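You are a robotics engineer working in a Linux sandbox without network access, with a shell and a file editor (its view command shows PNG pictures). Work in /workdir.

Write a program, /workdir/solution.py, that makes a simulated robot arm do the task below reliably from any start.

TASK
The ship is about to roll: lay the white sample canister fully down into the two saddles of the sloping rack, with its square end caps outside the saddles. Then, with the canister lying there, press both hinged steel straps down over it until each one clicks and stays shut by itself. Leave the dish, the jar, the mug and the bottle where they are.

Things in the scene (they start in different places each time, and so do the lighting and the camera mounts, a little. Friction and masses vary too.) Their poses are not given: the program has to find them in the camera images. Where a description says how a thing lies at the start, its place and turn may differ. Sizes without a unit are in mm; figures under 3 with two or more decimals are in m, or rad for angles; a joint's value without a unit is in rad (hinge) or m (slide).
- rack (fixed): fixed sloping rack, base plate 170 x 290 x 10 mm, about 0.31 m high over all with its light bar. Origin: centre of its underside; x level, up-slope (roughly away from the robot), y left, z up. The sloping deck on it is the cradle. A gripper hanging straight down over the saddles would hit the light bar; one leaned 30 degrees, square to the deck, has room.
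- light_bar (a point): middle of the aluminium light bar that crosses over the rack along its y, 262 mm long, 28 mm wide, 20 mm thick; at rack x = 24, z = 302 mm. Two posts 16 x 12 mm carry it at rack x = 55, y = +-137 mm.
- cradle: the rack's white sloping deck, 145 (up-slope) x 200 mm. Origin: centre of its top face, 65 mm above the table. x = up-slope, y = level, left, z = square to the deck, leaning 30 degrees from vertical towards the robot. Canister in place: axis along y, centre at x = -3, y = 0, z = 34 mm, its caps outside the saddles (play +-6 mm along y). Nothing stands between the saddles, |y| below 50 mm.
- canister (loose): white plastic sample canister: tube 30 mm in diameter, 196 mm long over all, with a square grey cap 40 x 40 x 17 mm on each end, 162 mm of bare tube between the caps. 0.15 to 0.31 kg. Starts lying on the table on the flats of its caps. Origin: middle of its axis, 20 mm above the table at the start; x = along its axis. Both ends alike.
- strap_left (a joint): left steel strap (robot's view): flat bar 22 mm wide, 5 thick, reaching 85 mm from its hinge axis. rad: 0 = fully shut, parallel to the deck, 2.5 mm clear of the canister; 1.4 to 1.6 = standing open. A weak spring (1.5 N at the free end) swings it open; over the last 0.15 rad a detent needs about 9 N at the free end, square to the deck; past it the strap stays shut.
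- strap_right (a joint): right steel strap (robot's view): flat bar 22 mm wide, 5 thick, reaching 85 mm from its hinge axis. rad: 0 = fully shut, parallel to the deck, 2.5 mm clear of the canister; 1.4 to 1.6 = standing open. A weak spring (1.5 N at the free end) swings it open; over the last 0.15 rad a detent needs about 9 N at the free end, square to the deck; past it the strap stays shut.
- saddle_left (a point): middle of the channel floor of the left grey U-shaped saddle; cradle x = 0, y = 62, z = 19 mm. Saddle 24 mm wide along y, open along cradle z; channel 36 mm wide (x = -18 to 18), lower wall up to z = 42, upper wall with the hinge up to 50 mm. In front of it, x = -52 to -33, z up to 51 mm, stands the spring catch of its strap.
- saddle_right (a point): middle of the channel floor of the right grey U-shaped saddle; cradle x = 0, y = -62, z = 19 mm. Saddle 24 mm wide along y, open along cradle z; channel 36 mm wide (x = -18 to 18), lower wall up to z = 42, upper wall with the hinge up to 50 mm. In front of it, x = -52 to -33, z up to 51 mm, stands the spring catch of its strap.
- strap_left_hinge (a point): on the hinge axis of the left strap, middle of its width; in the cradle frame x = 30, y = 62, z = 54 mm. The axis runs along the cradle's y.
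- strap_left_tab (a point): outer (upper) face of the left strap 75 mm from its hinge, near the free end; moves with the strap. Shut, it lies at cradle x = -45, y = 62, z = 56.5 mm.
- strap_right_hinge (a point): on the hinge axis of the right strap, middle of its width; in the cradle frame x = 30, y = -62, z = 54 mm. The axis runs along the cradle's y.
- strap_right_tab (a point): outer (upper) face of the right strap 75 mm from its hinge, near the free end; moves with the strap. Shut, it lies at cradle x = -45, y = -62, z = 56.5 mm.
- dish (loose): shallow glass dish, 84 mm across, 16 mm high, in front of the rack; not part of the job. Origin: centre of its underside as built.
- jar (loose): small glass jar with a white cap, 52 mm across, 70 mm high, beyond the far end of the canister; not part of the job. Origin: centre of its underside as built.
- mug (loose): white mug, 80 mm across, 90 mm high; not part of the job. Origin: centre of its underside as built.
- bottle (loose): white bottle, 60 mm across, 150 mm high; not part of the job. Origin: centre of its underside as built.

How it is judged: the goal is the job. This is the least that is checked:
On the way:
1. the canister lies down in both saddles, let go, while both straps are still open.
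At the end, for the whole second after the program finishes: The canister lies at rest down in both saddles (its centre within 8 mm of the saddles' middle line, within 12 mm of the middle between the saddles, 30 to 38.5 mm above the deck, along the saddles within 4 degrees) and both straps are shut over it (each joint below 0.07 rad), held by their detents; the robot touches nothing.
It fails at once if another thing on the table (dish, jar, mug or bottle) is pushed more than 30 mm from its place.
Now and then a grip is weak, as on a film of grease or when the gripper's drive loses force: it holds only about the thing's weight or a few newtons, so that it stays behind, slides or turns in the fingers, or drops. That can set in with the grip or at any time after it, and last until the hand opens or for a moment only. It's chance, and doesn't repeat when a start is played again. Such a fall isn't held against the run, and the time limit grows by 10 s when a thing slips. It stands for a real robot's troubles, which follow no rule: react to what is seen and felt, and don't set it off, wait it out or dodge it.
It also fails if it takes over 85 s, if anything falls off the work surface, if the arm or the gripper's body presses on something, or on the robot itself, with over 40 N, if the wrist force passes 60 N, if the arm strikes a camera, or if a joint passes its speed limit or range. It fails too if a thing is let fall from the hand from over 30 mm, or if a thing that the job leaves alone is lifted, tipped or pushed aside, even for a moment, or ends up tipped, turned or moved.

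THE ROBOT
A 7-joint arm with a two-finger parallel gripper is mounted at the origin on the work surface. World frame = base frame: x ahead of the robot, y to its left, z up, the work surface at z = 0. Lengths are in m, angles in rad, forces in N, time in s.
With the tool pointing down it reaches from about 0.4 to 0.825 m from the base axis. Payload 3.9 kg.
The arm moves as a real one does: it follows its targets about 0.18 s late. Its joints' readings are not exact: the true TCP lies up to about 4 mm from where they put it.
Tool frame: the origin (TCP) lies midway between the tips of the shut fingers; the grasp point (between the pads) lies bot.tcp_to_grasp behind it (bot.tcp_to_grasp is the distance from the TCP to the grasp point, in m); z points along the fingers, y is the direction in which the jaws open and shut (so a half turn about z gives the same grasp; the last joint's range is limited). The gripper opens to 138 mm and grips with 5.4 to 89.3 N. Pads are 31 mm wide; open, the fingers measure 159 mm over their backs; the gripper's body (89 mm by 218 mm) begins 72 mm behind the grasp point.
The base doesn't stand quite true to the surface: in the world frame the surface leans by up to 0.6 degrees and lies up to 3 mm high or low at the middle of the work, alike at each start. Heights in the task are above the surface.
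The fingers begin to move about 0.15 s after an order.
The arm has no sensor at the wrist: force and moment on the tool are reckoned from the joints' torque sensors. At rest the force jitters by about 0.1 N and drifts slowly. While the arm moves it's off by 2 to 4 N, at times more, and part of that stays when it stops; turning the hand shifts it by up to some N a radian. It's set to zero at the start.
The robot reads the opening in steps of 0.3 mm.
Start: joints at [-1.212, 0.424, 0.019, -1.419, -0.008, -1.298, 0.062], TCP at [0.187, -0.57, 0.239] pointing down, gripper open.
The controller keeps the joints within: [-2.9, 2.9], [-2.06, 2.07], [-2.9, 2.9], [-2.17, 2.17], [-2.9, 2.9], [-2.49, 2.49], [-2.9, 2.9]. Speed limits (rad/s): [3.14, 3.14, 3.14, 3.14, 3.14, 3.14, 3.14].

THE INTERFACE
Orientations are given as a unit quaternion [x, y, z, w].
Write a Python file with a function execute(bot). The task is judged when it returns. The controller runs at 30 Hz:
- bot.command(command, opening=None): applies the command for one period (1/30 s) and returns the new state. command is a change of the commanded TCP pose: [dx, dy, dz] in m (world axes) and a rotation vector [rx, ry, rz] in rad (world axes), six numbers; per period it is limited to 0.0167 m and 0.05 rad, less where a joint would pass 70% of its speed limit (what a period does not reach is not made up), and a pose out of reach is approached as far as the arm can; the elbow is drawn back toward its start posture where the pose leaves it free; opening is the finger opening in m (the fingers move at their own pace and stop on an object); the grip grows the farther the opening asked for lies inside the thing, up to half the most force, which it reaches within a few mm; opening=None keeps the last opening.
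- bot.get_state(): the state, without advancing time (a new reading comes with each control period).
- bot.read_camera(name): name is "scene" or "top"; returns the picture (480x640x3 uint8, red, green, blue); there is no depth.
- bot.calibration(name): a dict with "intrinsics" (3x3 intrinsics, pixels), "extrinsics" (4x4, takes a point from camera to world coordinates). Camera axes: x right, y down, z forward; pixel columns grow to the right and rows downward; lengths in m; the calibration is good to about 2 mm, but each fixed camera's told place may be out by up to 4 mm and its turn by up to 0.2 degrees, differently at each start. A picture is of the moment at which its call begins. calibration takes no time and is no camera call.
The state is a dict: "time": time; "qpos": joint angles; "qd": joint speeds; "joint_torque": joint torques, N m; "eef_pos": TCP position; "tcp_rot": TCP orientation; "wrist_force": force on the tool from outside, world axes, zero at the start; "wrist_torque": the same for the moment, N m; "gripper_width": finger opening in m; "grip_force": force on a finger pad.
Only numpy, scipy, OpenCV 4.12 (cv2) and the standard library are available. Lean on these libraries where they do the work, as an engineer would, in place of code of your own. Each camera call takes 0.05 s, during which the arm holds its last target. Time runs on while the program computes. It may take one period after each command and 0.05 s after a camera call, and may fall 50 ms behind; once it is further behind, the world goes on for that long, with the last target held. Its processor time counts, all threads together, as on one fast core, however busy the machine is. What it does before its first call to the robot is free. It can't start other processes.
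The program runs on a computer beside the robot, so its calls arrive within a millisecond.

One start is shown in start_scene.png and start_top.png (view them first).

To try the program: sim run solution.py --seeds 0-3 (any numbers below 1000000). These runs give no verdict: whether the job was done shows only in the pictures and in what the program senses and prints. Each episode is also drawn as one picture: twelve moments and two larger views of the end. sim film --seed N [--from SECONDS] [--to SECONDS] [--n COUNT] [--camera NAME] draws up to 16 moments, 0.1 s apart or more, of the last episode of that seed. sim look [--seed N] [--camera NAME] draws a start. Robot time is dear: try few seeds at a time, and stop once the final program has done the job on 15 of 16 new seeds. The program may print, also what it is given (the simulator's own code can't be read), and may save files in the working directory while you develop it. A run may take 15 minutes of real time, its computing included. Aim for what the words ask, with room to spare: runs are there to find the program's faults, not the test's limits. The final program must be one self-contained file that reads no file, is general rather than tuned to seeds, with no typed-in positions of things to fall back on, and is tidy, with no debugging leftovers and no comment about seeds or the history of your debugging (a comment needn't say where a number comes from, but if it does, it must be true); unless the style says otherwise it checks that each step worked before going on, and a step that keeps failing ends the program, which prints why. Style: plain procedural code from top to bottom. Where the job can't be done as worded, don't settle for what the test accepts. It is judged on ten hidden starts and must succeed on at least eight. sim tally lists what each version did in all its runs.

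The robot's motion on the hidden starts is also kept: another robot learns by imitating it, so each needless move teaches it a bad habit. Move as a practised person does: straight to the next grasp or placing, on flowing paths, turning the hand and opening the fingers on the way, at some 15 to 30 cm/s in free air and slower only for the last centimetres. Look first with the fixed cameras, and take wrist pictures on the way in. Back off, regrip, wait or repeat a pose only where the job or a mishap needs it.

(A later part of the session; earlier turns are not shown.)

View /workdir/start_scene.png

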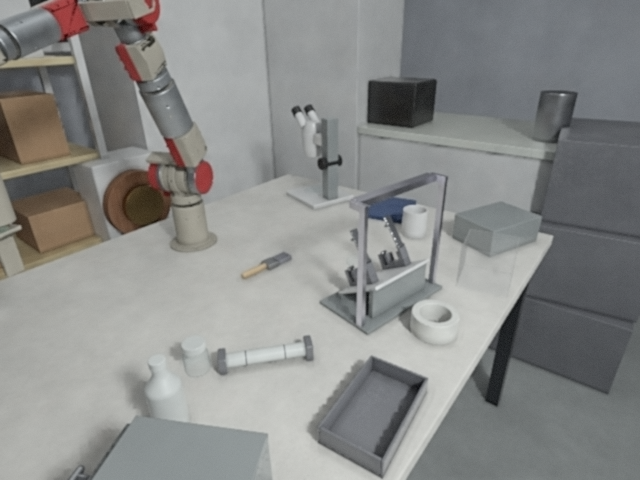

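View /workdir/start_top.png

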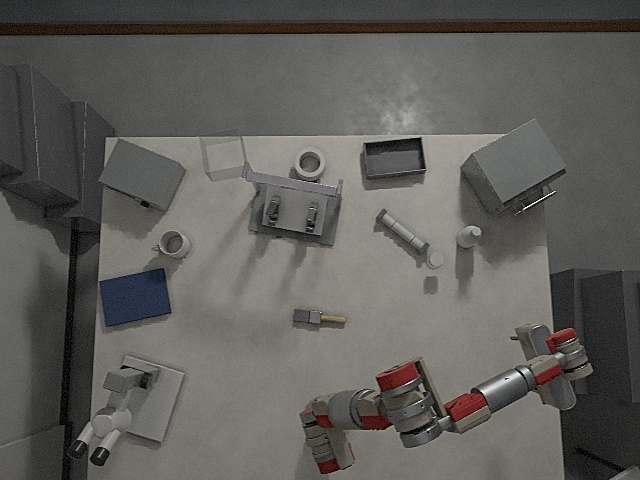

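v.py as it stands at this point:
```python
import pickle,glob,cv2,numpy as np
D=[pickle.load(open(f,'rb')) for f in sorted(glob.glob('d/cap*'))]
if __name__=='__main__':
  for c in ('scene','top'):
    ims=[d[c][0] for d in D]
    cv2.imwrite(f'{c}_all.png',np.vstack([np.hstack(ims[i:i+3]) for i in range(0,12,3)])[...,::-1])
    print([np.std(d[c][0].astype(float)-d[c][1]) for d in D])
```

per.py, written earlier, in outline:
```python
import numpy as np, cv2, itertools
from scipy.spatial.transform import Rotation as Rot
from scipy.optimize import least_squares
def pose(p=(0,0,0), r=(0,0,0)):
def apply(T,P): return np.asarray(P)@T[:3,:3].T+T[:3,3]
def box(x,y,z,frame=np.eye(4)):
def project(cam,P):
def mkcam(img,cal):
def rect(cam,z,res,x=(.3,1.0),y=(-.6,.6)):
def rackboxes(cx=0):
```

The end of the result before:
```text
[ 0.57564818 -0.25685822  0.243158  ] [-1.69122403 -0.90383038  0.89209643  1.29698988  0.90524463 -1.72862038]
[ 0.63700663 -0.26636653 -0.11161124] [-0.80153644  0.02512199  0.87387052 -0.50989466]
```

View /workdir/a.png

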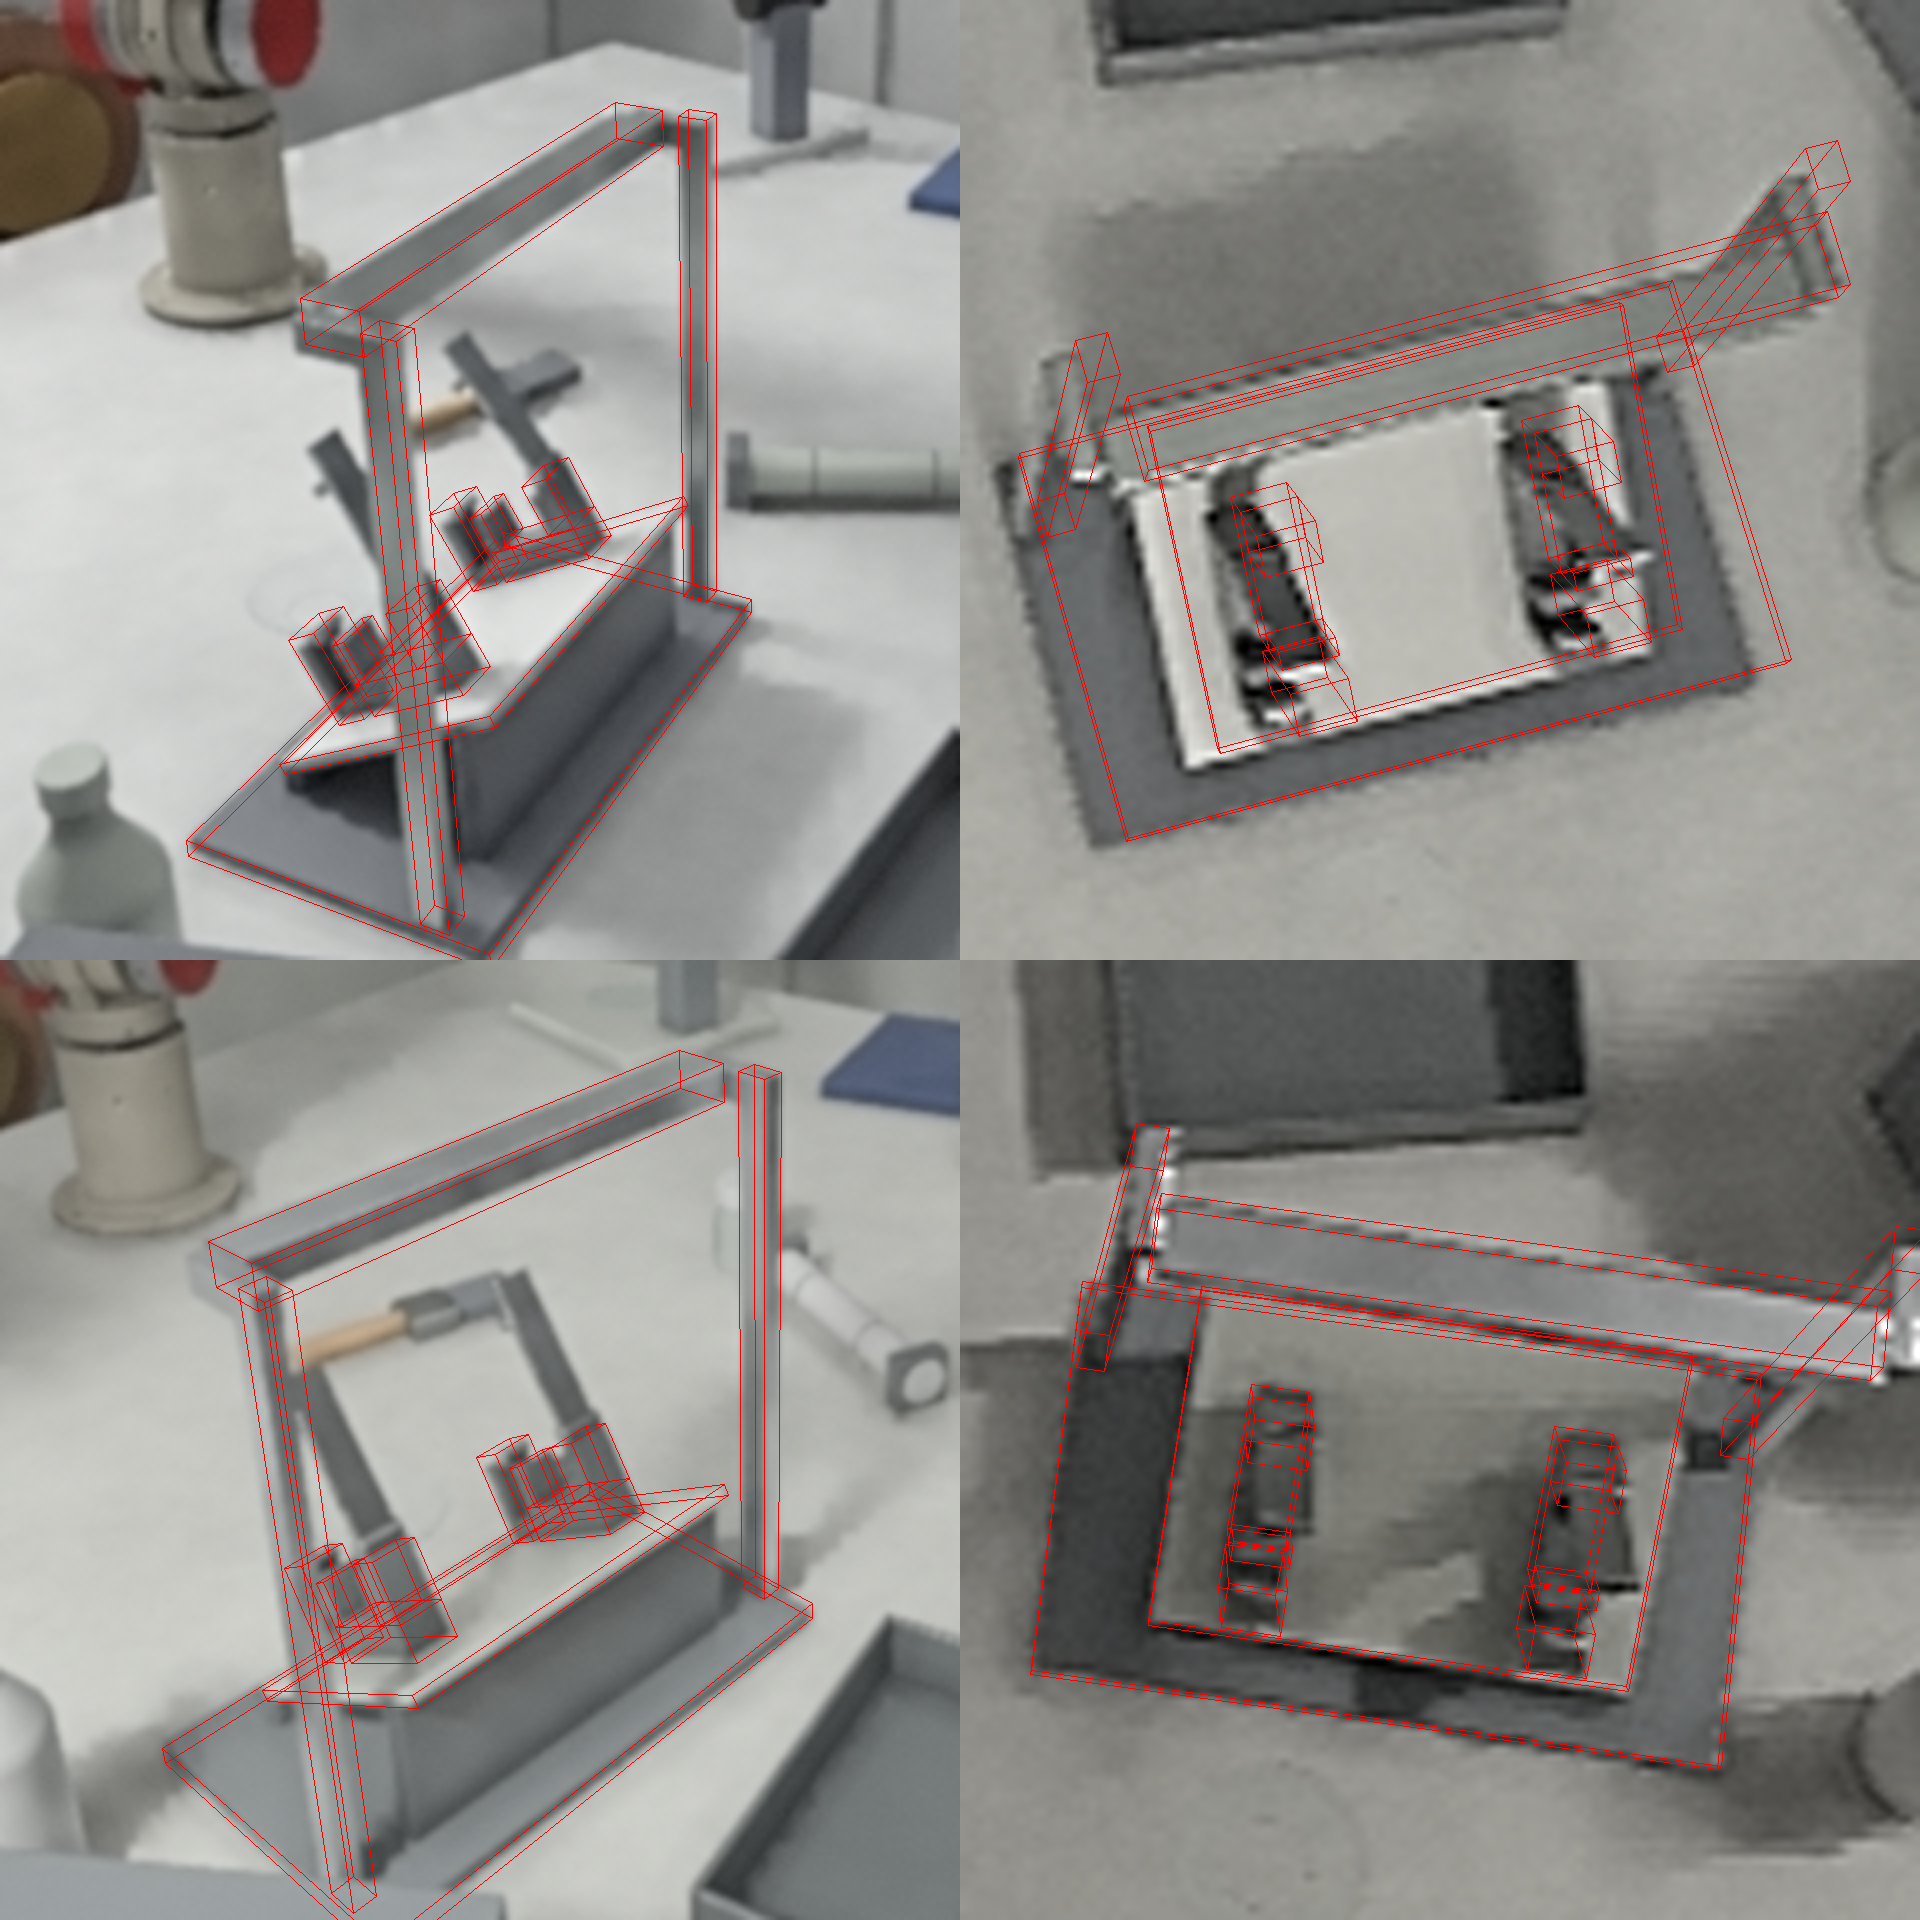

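```bash
cd /workdir; cat > per.py <<'E'
import itertools

import cv2
import numpy as np
from scipy.ndimage import maximum_filter
from scipy.optimize import least_squares
from scipy.spatial.transform import Rotation, Slerp

cv2.setNumThreads(1)

# ---------------------------------------------------------------- geometry

DARK, METAL, WHITE = -1, 0, 1


def pose(p=(0, 0, 0), rotvec=(0, 0, 0)):
    T = np.eye(4)
    T[:3, :3] = cv2.Rodrigues(np.array(rotvec, float))[0]
    T[:3, 3] = p
    return T


def apply(T, points):
    return np.asarray(points) @ T[:3, :3].T + T[:3, 3]


def unit(v):
    return v / (np.linalg.norm(v, axis=-1, keepdims=True) + 1e-12)


def box(x, y, z, tone=METAL, frame=np.eye(4)):
    """A box from its limits in mm: (pose of its centre, half sizes, tone)."""
    limits = np.sort(np.array([x, y, z], float), axis=1) / 1000
    return frame @ pose(limits.mean(1)), (limits[:, 1] - limits[:, 0]) / 2, tone


def placed(T, boxes):
    return [(T @ B, half, tone) for B, half, tone in boxes]


CRADLE = pose((0, 0, 0.065), (0, -np.pi / 6, 0))
RACK = [box((-85, 85), (-145, 145), (0, 10), DARK),
        box((48, 56), (-96, 96), (10, 88), DARK),
        box((-72.5, 72.5), (-100, 100), (-6, 0), WHITE, CRADLE),
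        box((10, 38), (-131, 131), (292, 312))]
STRAPS_OPEN = []
for side in (1, -1):
    post, saddle = (side * 131, side * 143), (side * 50, side * 74)
    RACK += [box((47, 63), post, (10, 310)),
             box((10, 47), post, (294, 310)),
             box((-52, 18), saddle, (0, 19), DARK, CRADLE),
             box((18, 36), saddle, (0, 50), DARK, CRADLE),
             box((-26, -18), saddle, (19, 42), DARK, CRADLE),
             box((-52, -33), saddle, (19, 51), DARK, CRADLE)]
    STRAPS_OPEN.append(box((12, 36), saddle, (50, 140), METAL, CRADLE))
CAPS = [box((81 * end, 98 * end), (-20, 20), (-20, 20), DARK) for end in (1, -1)]
TUBE = box((-81, 81), (-13, 13), (-13, 13), WHITE)
RING_X = 0.042


# ---------------------------------------------------------------- vision

def take_pictures(bot, frames=1):
    """Both cameras' views: log brightness, and the calibration."""
    views = []
    for name in ("scene", "top"):
        grey = np.mean([bot.read_camera(name).mean(2) for _ in range(frames)], axis=0)
        cal = bot.calibration(name)
        views.append({"image": np.log(grey + 20).astype(np.float32),
                      "K": np.array(cal["intrinsics"]), "pose": np.array(cal["extrinsics"])})
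    return views


def project(view, points):
    q = (points - view["pose"][:3, 3]) @ view["pose"][:3, :3] @ view["K"].T
    return q[..., :2] / q[..., 2:]


def sample(view, uv):
    return cv2.remap(view["image"], uv.astype(np.float32), None, cv2.INTER_LINEAR,
                     borderMode=cv2.BORDER_REPLICATE)


def first_hit(eye, points, boxes):
    """Along each ray from the eye through a point: how far beyond the point a box is met, and its tone."""
    reach = np.linalg.norm(points - eye, axis=1)
    rays = (points - eye) / reach[:, None]
    nearest, tones = np.full(len(points), np.inf), np.full(len(points), WHITE)
    for B, half, tone in boxes:
        origin, d = (eye - B[:3, 3]) @ B[:3, :3], rays @ B[:3, :3] + 1e-12
        a, b = (-half - origin) / d, (half - origin) / d
        enter = np.minimum(a, b).max(1)
        hit = (enter < np.maximum(a, b).min(1)) & (enter < nearest)
        nearest[hit], tones[hit] = enter[hit], tone
    return nearest - reach, tones


def outline(view, boxes, others, spacing):
    """Visible points on the boxes' outlines. A row: point, tangent, outward direction, kind.

    Kind +1: brighter outside, -1: darker outside, 0: either, 2: a thin dark line."""
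    eye, rows = view["pose"][:3, 3], []
    for B, half, tone in boxes:
        local_eye = (eye - B[:3, 3]) @ B[:3, :3]
        for axis, signs in itertools.product(range(3), itertools.product((-1, 1), repeat=2)):
            corner = np.array(signs[:axis] + (0,) + signs[axis:])
            if np.sum(local_eye * corner > half) != 1:
                continue
            count = max(1, round(2 * half[axis] / spacing))
            along = (np.arange(count) + 0.5 - count / 2) / count * (2 * half[axis] - 0.008)
            middle, tangent, out = apply(B, corner * half), B[:3, axis], B[:3, :3] @ corner
            rows += [np.r_[middle + s * tangent, tangent, out, tone] for s in along]
    rows = np.array(rows)
    across = unit(np.cross(rows[:, :3] - eye, rows[:, 3:6]))
    rows[:, 6:9] = across * np.sign(np.sum(across * rows[:, 6:9], axis=1))[:, None]
    beyond, behind = first_hit(eye, rows[:, :3] + 0.003 * rows[:, 6:9], boxes + others)
    inside = rows[:, 9].copy()
    rows[:, 9] = np.where(inside * behind == 0, 0, np.sign(behind - inside))
    return rows[(beyond > -0.008) & (behind != inside)]


def rack_edges(view, T):
    return outline(view, placed(T, RACK), placed(T, STRAPS_OPEN), 0.012)


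def canister_edges(view, T, others):
    eye = view["pose"][:3, 3]
    caps = placed(T, CAPS)
    rings = []
    for x in (-RING_X, RING_X):
        centre = apply(T, (x, 0, 0))
        sideways = unit(np.cross(T[:3, 0], eye - centre))
        facing = np.cross(sideways, T[:3, 0])
        for a in (-0.6, -0.2, 0.2, 0.6):
            radial = np.cos(a) * facing + np.sin(a) * sideways
            rings.append(np.r_[centre + 0.015 * radial, np.cross(T[:3, 0], radial), T[:3, 0], 2])
        for s, end in itertools.product((-1, 1), (0.5, 0.9, 1.3, 1.7)):
            rings.append(np.r_[apply(T, (x * end, 0, 0)) + 0.015 * s * sideways, T[:3, 0], s * sideways, 0])
    rings = np.array(rings)
    rows = np.vstack([outline(view, caps, placed(T, [TUBE]), 0.008),
                      rings[first_hit(eye, rings[:, :3], caps)[0] > 0]])
    return rows[first_hit(eye, rows[:, :3], others)[0] > 0]


def match_edges(view, rows, radius):
    """Looks across each model edge for the picture's edge: its pixel, the normal there, its strength 0..1."""
    uv = project(view, rows[:, :3])
    tangent = unit(project(view, rows[:, :3] + 0.001 * rows[:, 3:6]) - uv)
    normal = tangent[:, ::-1] * (1, -1)
    out = project(view, rows[:, :3] + 0.001 * rows[:, 6:9]) - uv
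    normal *= np.where(np.sum(normal * out, axis=1) < 0, -1, 1)[:, None]
    steps = np.arange(-radius - 1.5, radius + 1.6, 0.25)
    line = uv[:, None] + steps[:, None] * normal[:, None]
    profile = np.mean([sample(view, line + s * tangent[:, None]) for s in (-1, 0, 1)], axis=0)
    slope = profile[:, 9:-3] - profile[:, 3:-9]
    groove = np.minimum(profile[:, 12:], profile[:, :-12]) - profile[:, 6:-6]
    kind, steps = rows[:, 9:], steps[6:-6]
    response = np.select([kind == 2, kind == 0], [2 * groove, np.abs(slope)], kind * slope)
    best = np.argmax(response * np.exp(-0.5 * (steps / radius) ** 2), axis=1)
    strength = np.maximum(response[np.arange(len(rows)), best], 0)
    strength *= (best > 0) & (best < len(steps) - 1)
    return uv + steps[best, None] * normal, normal, strength ** 2 / (strength ** 2 + 0.1 ** 2)


def fit_edges(views, edges, T, spread, slack, radii):
    """Moves the model at pose T until its edges lie on those of both pictures.

    spread: how far the pose may be out (shift and turn, own axes). slack: the same for each camera's place.
    Returns the pose, each camera's shift, and each view's share of edges found in place."""
    local = []
    for view in views:
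        rows = edges(view, T)
        rows[:, :3] -= T[:3, 3]
        rows[:, :9] = (rows[:, :9].reshape(-1, 3) @ T[:3, :3]).reshape(-1, 9)
        local.append(rows)
    scale = np.r_[spread, np.repeat(slack, 3)]

    def seen_from(x, i):
        p = x * scale
        return pose(-p[6 + 3 * i:9 + 3 * i]) @ T @ pose(p[:3], p[3:6])

    def match(x, radius):
        found = []
        for i, rows in enumerate(local):
            if len(rows):
                S = seen_from(x, i)
                moved = np.c_[(rows[:, :9].reshape(-1, 3) @ S[:3, :3].T).reshape(-1, 9), rows[:, 9]]
                moved[:, :3] += S[:3, 3]
                found.append((i, *match_edges(views[i], moved, radius)))
        return found

    def gaps(x, found):
        return [np.sum((project(views[i], apply(seen_from(x, i), local[i][:, :3])) - uv) * normal, axis=1)
                for i, uv, normal, _ in found]

    def residuals(x, found, width):
        parts = [np.sqrt(f[3]) * width * np.arctan(gap / width) for gap, f in zip(gaps(x, found), found)]
        return np.concatenate(parts + [x])

    x = np.zeros(12)
    for radius in radii:
        x = least_squares(residuals, x, args=(match(x, radius), radius / 3), method="lm", max_nfev=40).x
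    found, shares = match(x, 2), np.zeros(2)
    for gap, (i, _, _, strength) in zip(gaps(x, found), found):
        shares[i] = np.sum(strength * (np.abs(gap) < 0.9)) / max(len(gap), 12)
    p = x * scale
    return T @ pose(p[:3], p[3:6]), p[6:].reshape(2, 3), shares


CELL = 0.004
GRID = np.stack(np.meshgrid(np.arange(0.2, 0.95, CELL), np.arange(-0.62, 0.62, CELL), indexing="ij"), -1)


def plan_view_slopes(view, height):
    """Brightness slopes, softly limited, of the picture laid onto a level plane."""
    plan = sample(view, project(view, np.dstack([GRID, np.full(GRID.shape[:2], height)])))
    slopes = np.dstack(np.gradient(cv2.GaussianBlur(plan, None, 0.7)))
    return slopes / np.hypot(np.linalg.norm(slopes, axis=2, keepdims=True), 0.04)


def search_table(view, layers, yaws, count):
    """The best places and turns for a pattern: layers of (height, rows of x, y and the way it gets brighter)."""
    total = np.zeros((len(yaws),) + GRID.shape[:2], np.float32)
    for height, rows in layers:
        slopes = plan_view_slopes(view, height).astype(np.float32)
        pad = int(np.linalg.norm(rows[:, :2], axis=1).max() / CELL) + 2
        slopes = cv2.copyMakeBorder(slopes, pad, pad, pad, pad, cv2.BORDER_CONSTANT)
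        for k, yaw in enumerate(yaws):
            turn = pose(rotvec=(0, 0, yaw))[:2, :2]
            cells = np.rint(rows[:, :2] @ turn.T / CELL).astype(int) + pad
            template = np.zeros((2 * pad + 1, 2 * pad + 1, 2), np.float32)
            np.add.at(template, tuple(cells.T), rows[:, 2:] @ turn.T)
            total[k] += cv2.matchTemplate(slopes, template, cv2.TM_CCORR)
    best, turn = total.max(0), total.argmax(0)
    peaks = np.argwhere(best == maximum_filter(best, 9))
    peaks = peaks[np.argsort(-best[tuple(peaks.T)])[:count]]
    return [(*GRID[i, j], yaws[turn[i, j]]) for i, j in peaks]


def rectangle(x, y, tone):
    """Pattern rows for a dark or white rectangle, limits in mm."""
    rows = [(u, v, 0, s * tone) for u in np.arange(x[0] + 2, x[1], 4) for v, s in zip(y, (1, -1))]
    rows += [(u, v, s * tone, 0) for v in np.arange(y[0] + 2, y[1], 4) for u, s in zip(x, (1, -1))]
    return np.array(rows, float) * (0.001, 0.001, 1, 1)


def find_rack(views):
    """The rack's pose, and the shift of each camera that makes both pictures agree on it."""
    layers = [(0.01, rectangle((-85, 85), (-145, 145), DARK)),
              (0.045, rectangle((-63, 63), (-100, 100), WHITE))]
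    fits = []
    for x, y, yaw in search_table(views[1], layers, np.radians(np.arange(-36, 37, 3)), 2):
        fits.append(fit_edges(views, rack_edges, pose((x, y, 0), (0, 0, yaw)),
                              (0.02, 0.02, 0.003, 0.005, 0.005, 0.05), (0.003, 0.0045), (7, 5, 3, 2, 2)))
        if fits[-1][2].min() > 0.45:
            break
    return max(fits, key=lambda fit: fit[2].sum())


def find_canister(views, rack):
    caps = np.vstack([rectangle((81, 98), (-20, 20), DARK), rectangle((-98, -81), (-20, 20), DARK)])
    lines = [(x * RING_X + 0.004 * s, y, s, 0) for x in (-1, 1) for s in (-1, 1) for y in np.arange(-3, 4) * CELL]
    tube = rectangle((-81, 81), (-15, 15), WHITE) * (1, 1, 0.4, 0.3)
    layers = [(0.032, np.vstack([caps, lines, tube]))]
    others = placed(rack, RACK)
    fits = []
    for x, y, yaw in search_table(views[1], layers, np.radians(np.arange(0, 180, 4)), 6):
        fits.append(fit_edges(views, lambda view, T: canister_edges(view, T, others),
                              pose((x, y, rack[2, 3] + 0.02), (0, 0, yaw)),
                              (0.01, 0.01, 0.002, 0.002, 0.005, 0.05), (0.001, 0.001), (4, 3, 2, 2)))
    return fits
E
cat > t2.py <<'E'
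from v import *; from per import *
import time,sys
class B:
    def __init__(s,d): s.d=d; s.k=0
    def read_camera(s,n): s.k+=1; return s.d[n][s.k%4]
    def calibration(s,n): return s.d[n+'_cal']
def draw(view,rows,c,w,s):
    c=project(view,c).astype(int)-w; c=np.clip(c,0,[640-2*w,480-2*w])
    im=np.clip((np.exp(view['image'])-20)*1.2,0,255).astype(np.uint8)
    im=cv2.cvtColor(cv2.resize(im[c[1]:c[1]+2*w,c[0]:c[0]+2*w],None,fx=s,fy=s,interpolation=cv2.INTER_CUBIC),8)
    for r,u in zip(rows,project(view,rows[:,:3])): cv2.circle(im,tuple(((u-c+.5)*s).astype(int)),1,{1:(0,0,255),-1:(0,255,0),0:(255,0,0),2:(0,255,255)}[int(r[9])],-1)
    return im
if __name__=='__main__':
  np.set_printoptions(precision=3,suppress=True,linewidth=200); out=[];o2=[]
  for i,d in enumerate(D):
    V=take_pictures(B(d),2); t=time.process_time()
    R,sh,q=find_rack(V); t1=time.process_time()
    for v,s in zip(V,sh): v['pose'][:3,3]+=s
    F=find_canister(V,R); t2=time.process_time()
    print(i,R[:3,3],np.degrees(Rotation.from_matrix(R[:3,:3]).as_rotvec()),(sh*1e3).round(1).ravel(),q,round(t1-t,2),round(t2-t1,2))
    C,s2,q=max(F,key=lambda f:f[2].sum()); print('    ',C[:3,3],(s2*1e3).round(1).ravel(),[f[2].round(2).tolist() for f in F])
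    out.append(np.hstack([draw(v,canister_edges(v,C,placed(R,RACK)),C[:3,3],w,s) for v,w,s in zip(V,(64,40),(2.5,4))]))
    o2.append(np.hstack([draw(v,rack_edges(v,R),R[:3,3]+(0,0,.15),w,s) for v,w,s in zip(V,(120,60),(4,8))]))
  cv2.imwrite('a.png',np.vstack([np.hstack(out[i:i+3]) for i in range(0,12,3)])); cv2.imwrite('b.png',np.vstack([o2[0],o2[7]]))
E
OMP_NUM_THREADS=1 OPENBLAS_NUM_THREADS=1 python3 t2.py
```

View /workdir/a.png

View /workdir/b.png

```text
0 [ 0.568 -0.248 -0.005] [ 0.117 -0.258 12.526] [ 0.2  1.5  3.8 -0.7 -3.1  1.6] [0.584 0.742] 0.42 0.68
     [0.602 0.066 0.015] [ 0.1 -0.1  0.1 -0.1  0.1  0. ] [[0.61, 0.76], [0.3, 0.29], [0.11, 0.38], [0.24, 0.42], [0.0, 0.7], [0.17, 0.66]]
1 [0.521 0.221 0.   ] [  0.019  -0.499 -14.159] [ 1.2  0.1 -0.6 -2.3 -0.4  0.4] [0.591 0.665] 0.42 0.69
     [ 0.59  -0.113  0.02 ] [ 0.7  0.7  0.2 -0.7 -0.8 -0.1] [[0.44, 0.72], [0.28, 0.53], [0.46, 0.13], [0.12, 0.26], [0.08, 0.41], [0.34, 0.47]]
2 [ 0.641  0.133 -0.001] [  0.151  -0.456 -11.818] [ 2.6 -0.3  1.3 -5.7  0.7  0.4] [0.601 0.708] 0.4 0.66
     [ 0.593 -0.299  0.018] [ 0.  -0.   0.1 -0.   0.  -0. ] [[0.42, 0.76], [0.44, 0.5], [0.26, 0.24], [0.02, 0.35], [0.05, 0.4], [0.05, 0.44]]
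3 [ 0.549 -0.139 -0.   ] [ 0.032 -0.373  2.403] [-0.  -0.4  0.9 -0.6  0.9 -1.2] [0.514 0.768] 0.43 0.72
     [0.674 0.026 0.019] [ 0.1  0.2  0.3 -0.1 -0.2 -0. ] [[0.5, 0.7], [0.07, 0.17], [0.06, 0.22], [0.0, 0.5], [0.08, 0.22], [0.09, 0.22]]
4 [ 0.608  0.079 -0.002] [  0.142  -0.618 -12.3  ] [ 0.2 -1.3  0.  -0.6  2.9  3.8] [0.596 0.742] 0.4 0.63
     [ 0.59  -0.309  0.019] [ 0.1 -0.3 -0.  -0.1  0.3 -0.1] [[0.51, 0.73], [0.11, 0.27], [0.34, 0.69], [0.09, 0.31], [0.32, 0.41], [0.02, 0.45]]
5 [ 0.633 -0.265 -0.003] [ 0.105 -0.218 -6.25 ] [ 0.4 -0.4  2.2 -0.6  0.8  1.4] [0.538 0.752] 0.42 0.7
     [0.553 0.233 0.016] [-0.3 -0.2  0.2  0.3  0.1  0.1] [[0.44, 0.77], [0.33, 0.34], [0.24, 0.39], [0.0, 0.62], [0.24, 0.29], [0.06, 0.17]]
6 [ 0.494  0.188 -0.001] [-0.148 -0.08  -3.153] [-0.4 -0.2  1.3  0.9  0.4 -0.9] [0.572 0.655] 0.43 0.69
     [ 0.56  -0.11   0.019] [-0.4 -0.6 -0.1  0.4  0.6  0.1] [[0.44, 0.65], [0.08, 0.29], [0.14, 0.43], [0.24, 0.06], [0.11, 0.25], [0.04, 0.37]]
7 [ 0.598  0.252 -0.007] [-0.107 -0.476  8.042] [-0.1 -1.6  5.1  0.2  3.3  3.3] [0.519 0.694] 0.42 0.78
     [ 0.529 -0.133  0.013] [ 0.   0.2  0.2 -0.1 -0.2  0. ] [[0.39, 0.74], [0.55, 0.34], [0.23, 0.57], [0.04, 0.21], [0.09, 0.34], [0.04, 0.32]]
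8 [ 0.527 -0.14  -0.001] [-0.002 -0.268  7.866] [ 2.6 -0.4  0.9 -5.8  0.9  0.5] [0.482 0.789] 0.44 0.82
     [0.545 0.106 0.019] [ 0.2  0.  -0.  -0.2 -0.   0. ] [[0.39, 0.65], [0.12, 0.4], [0.17, 0.35], [0.2, 0.32], [0.01, 0.29], [0.04, 0.22]]
9 [ 0.635 -0.266 -0.002] [-0.087 -0.27  -8.044] [ 0.9 -1.   1.5 -1.5  2.   0.1] [0.48  0.766] 0.44 0.76
     [0.599 0.13  0.018] [-0.4 -0.2  0.1  0.4  0.1  0.1] [[0.51, 0.63], [0.16, 0.13], [0.07, 0.19], [0.05, 0.65], [0.04, 0.4], [0.02, 0.17]]
10 [ 0.593  0.226 -0.003] [  0.072  -0.613 -10.313] [ 0.1 -1.6  2.2  0.5  3.2  2.3] [0.608 0.644] 0.4 0.59
     [ 0.687 -0.135  0.017] [ 0.1 -0.  -0.  -0.2  0.  -0. ] [[0.49, 0.76], [0.43, 0.55], [0.06, 0.48], [0.13, 0.51], [0.11, 0.61], [0.01, 0.4]]
11 [ 0.567  0.253 -0.003] [  0.002  -0.228 -13.403] [ 0.  -0.2  2.8  0.2  0.4  1.1] [0.6   0.655] 0.44 0.6
     [ 0.478 -0.214  0.016] [ 0.5  0.6  0.1 -0.5 -0.6  0. ] [[0.47, 0.78], [0.43, 0.57], [0.3, 0.19], [0.02, 0.5], [0.0, 0.65], [0.39, 0.54]]
```

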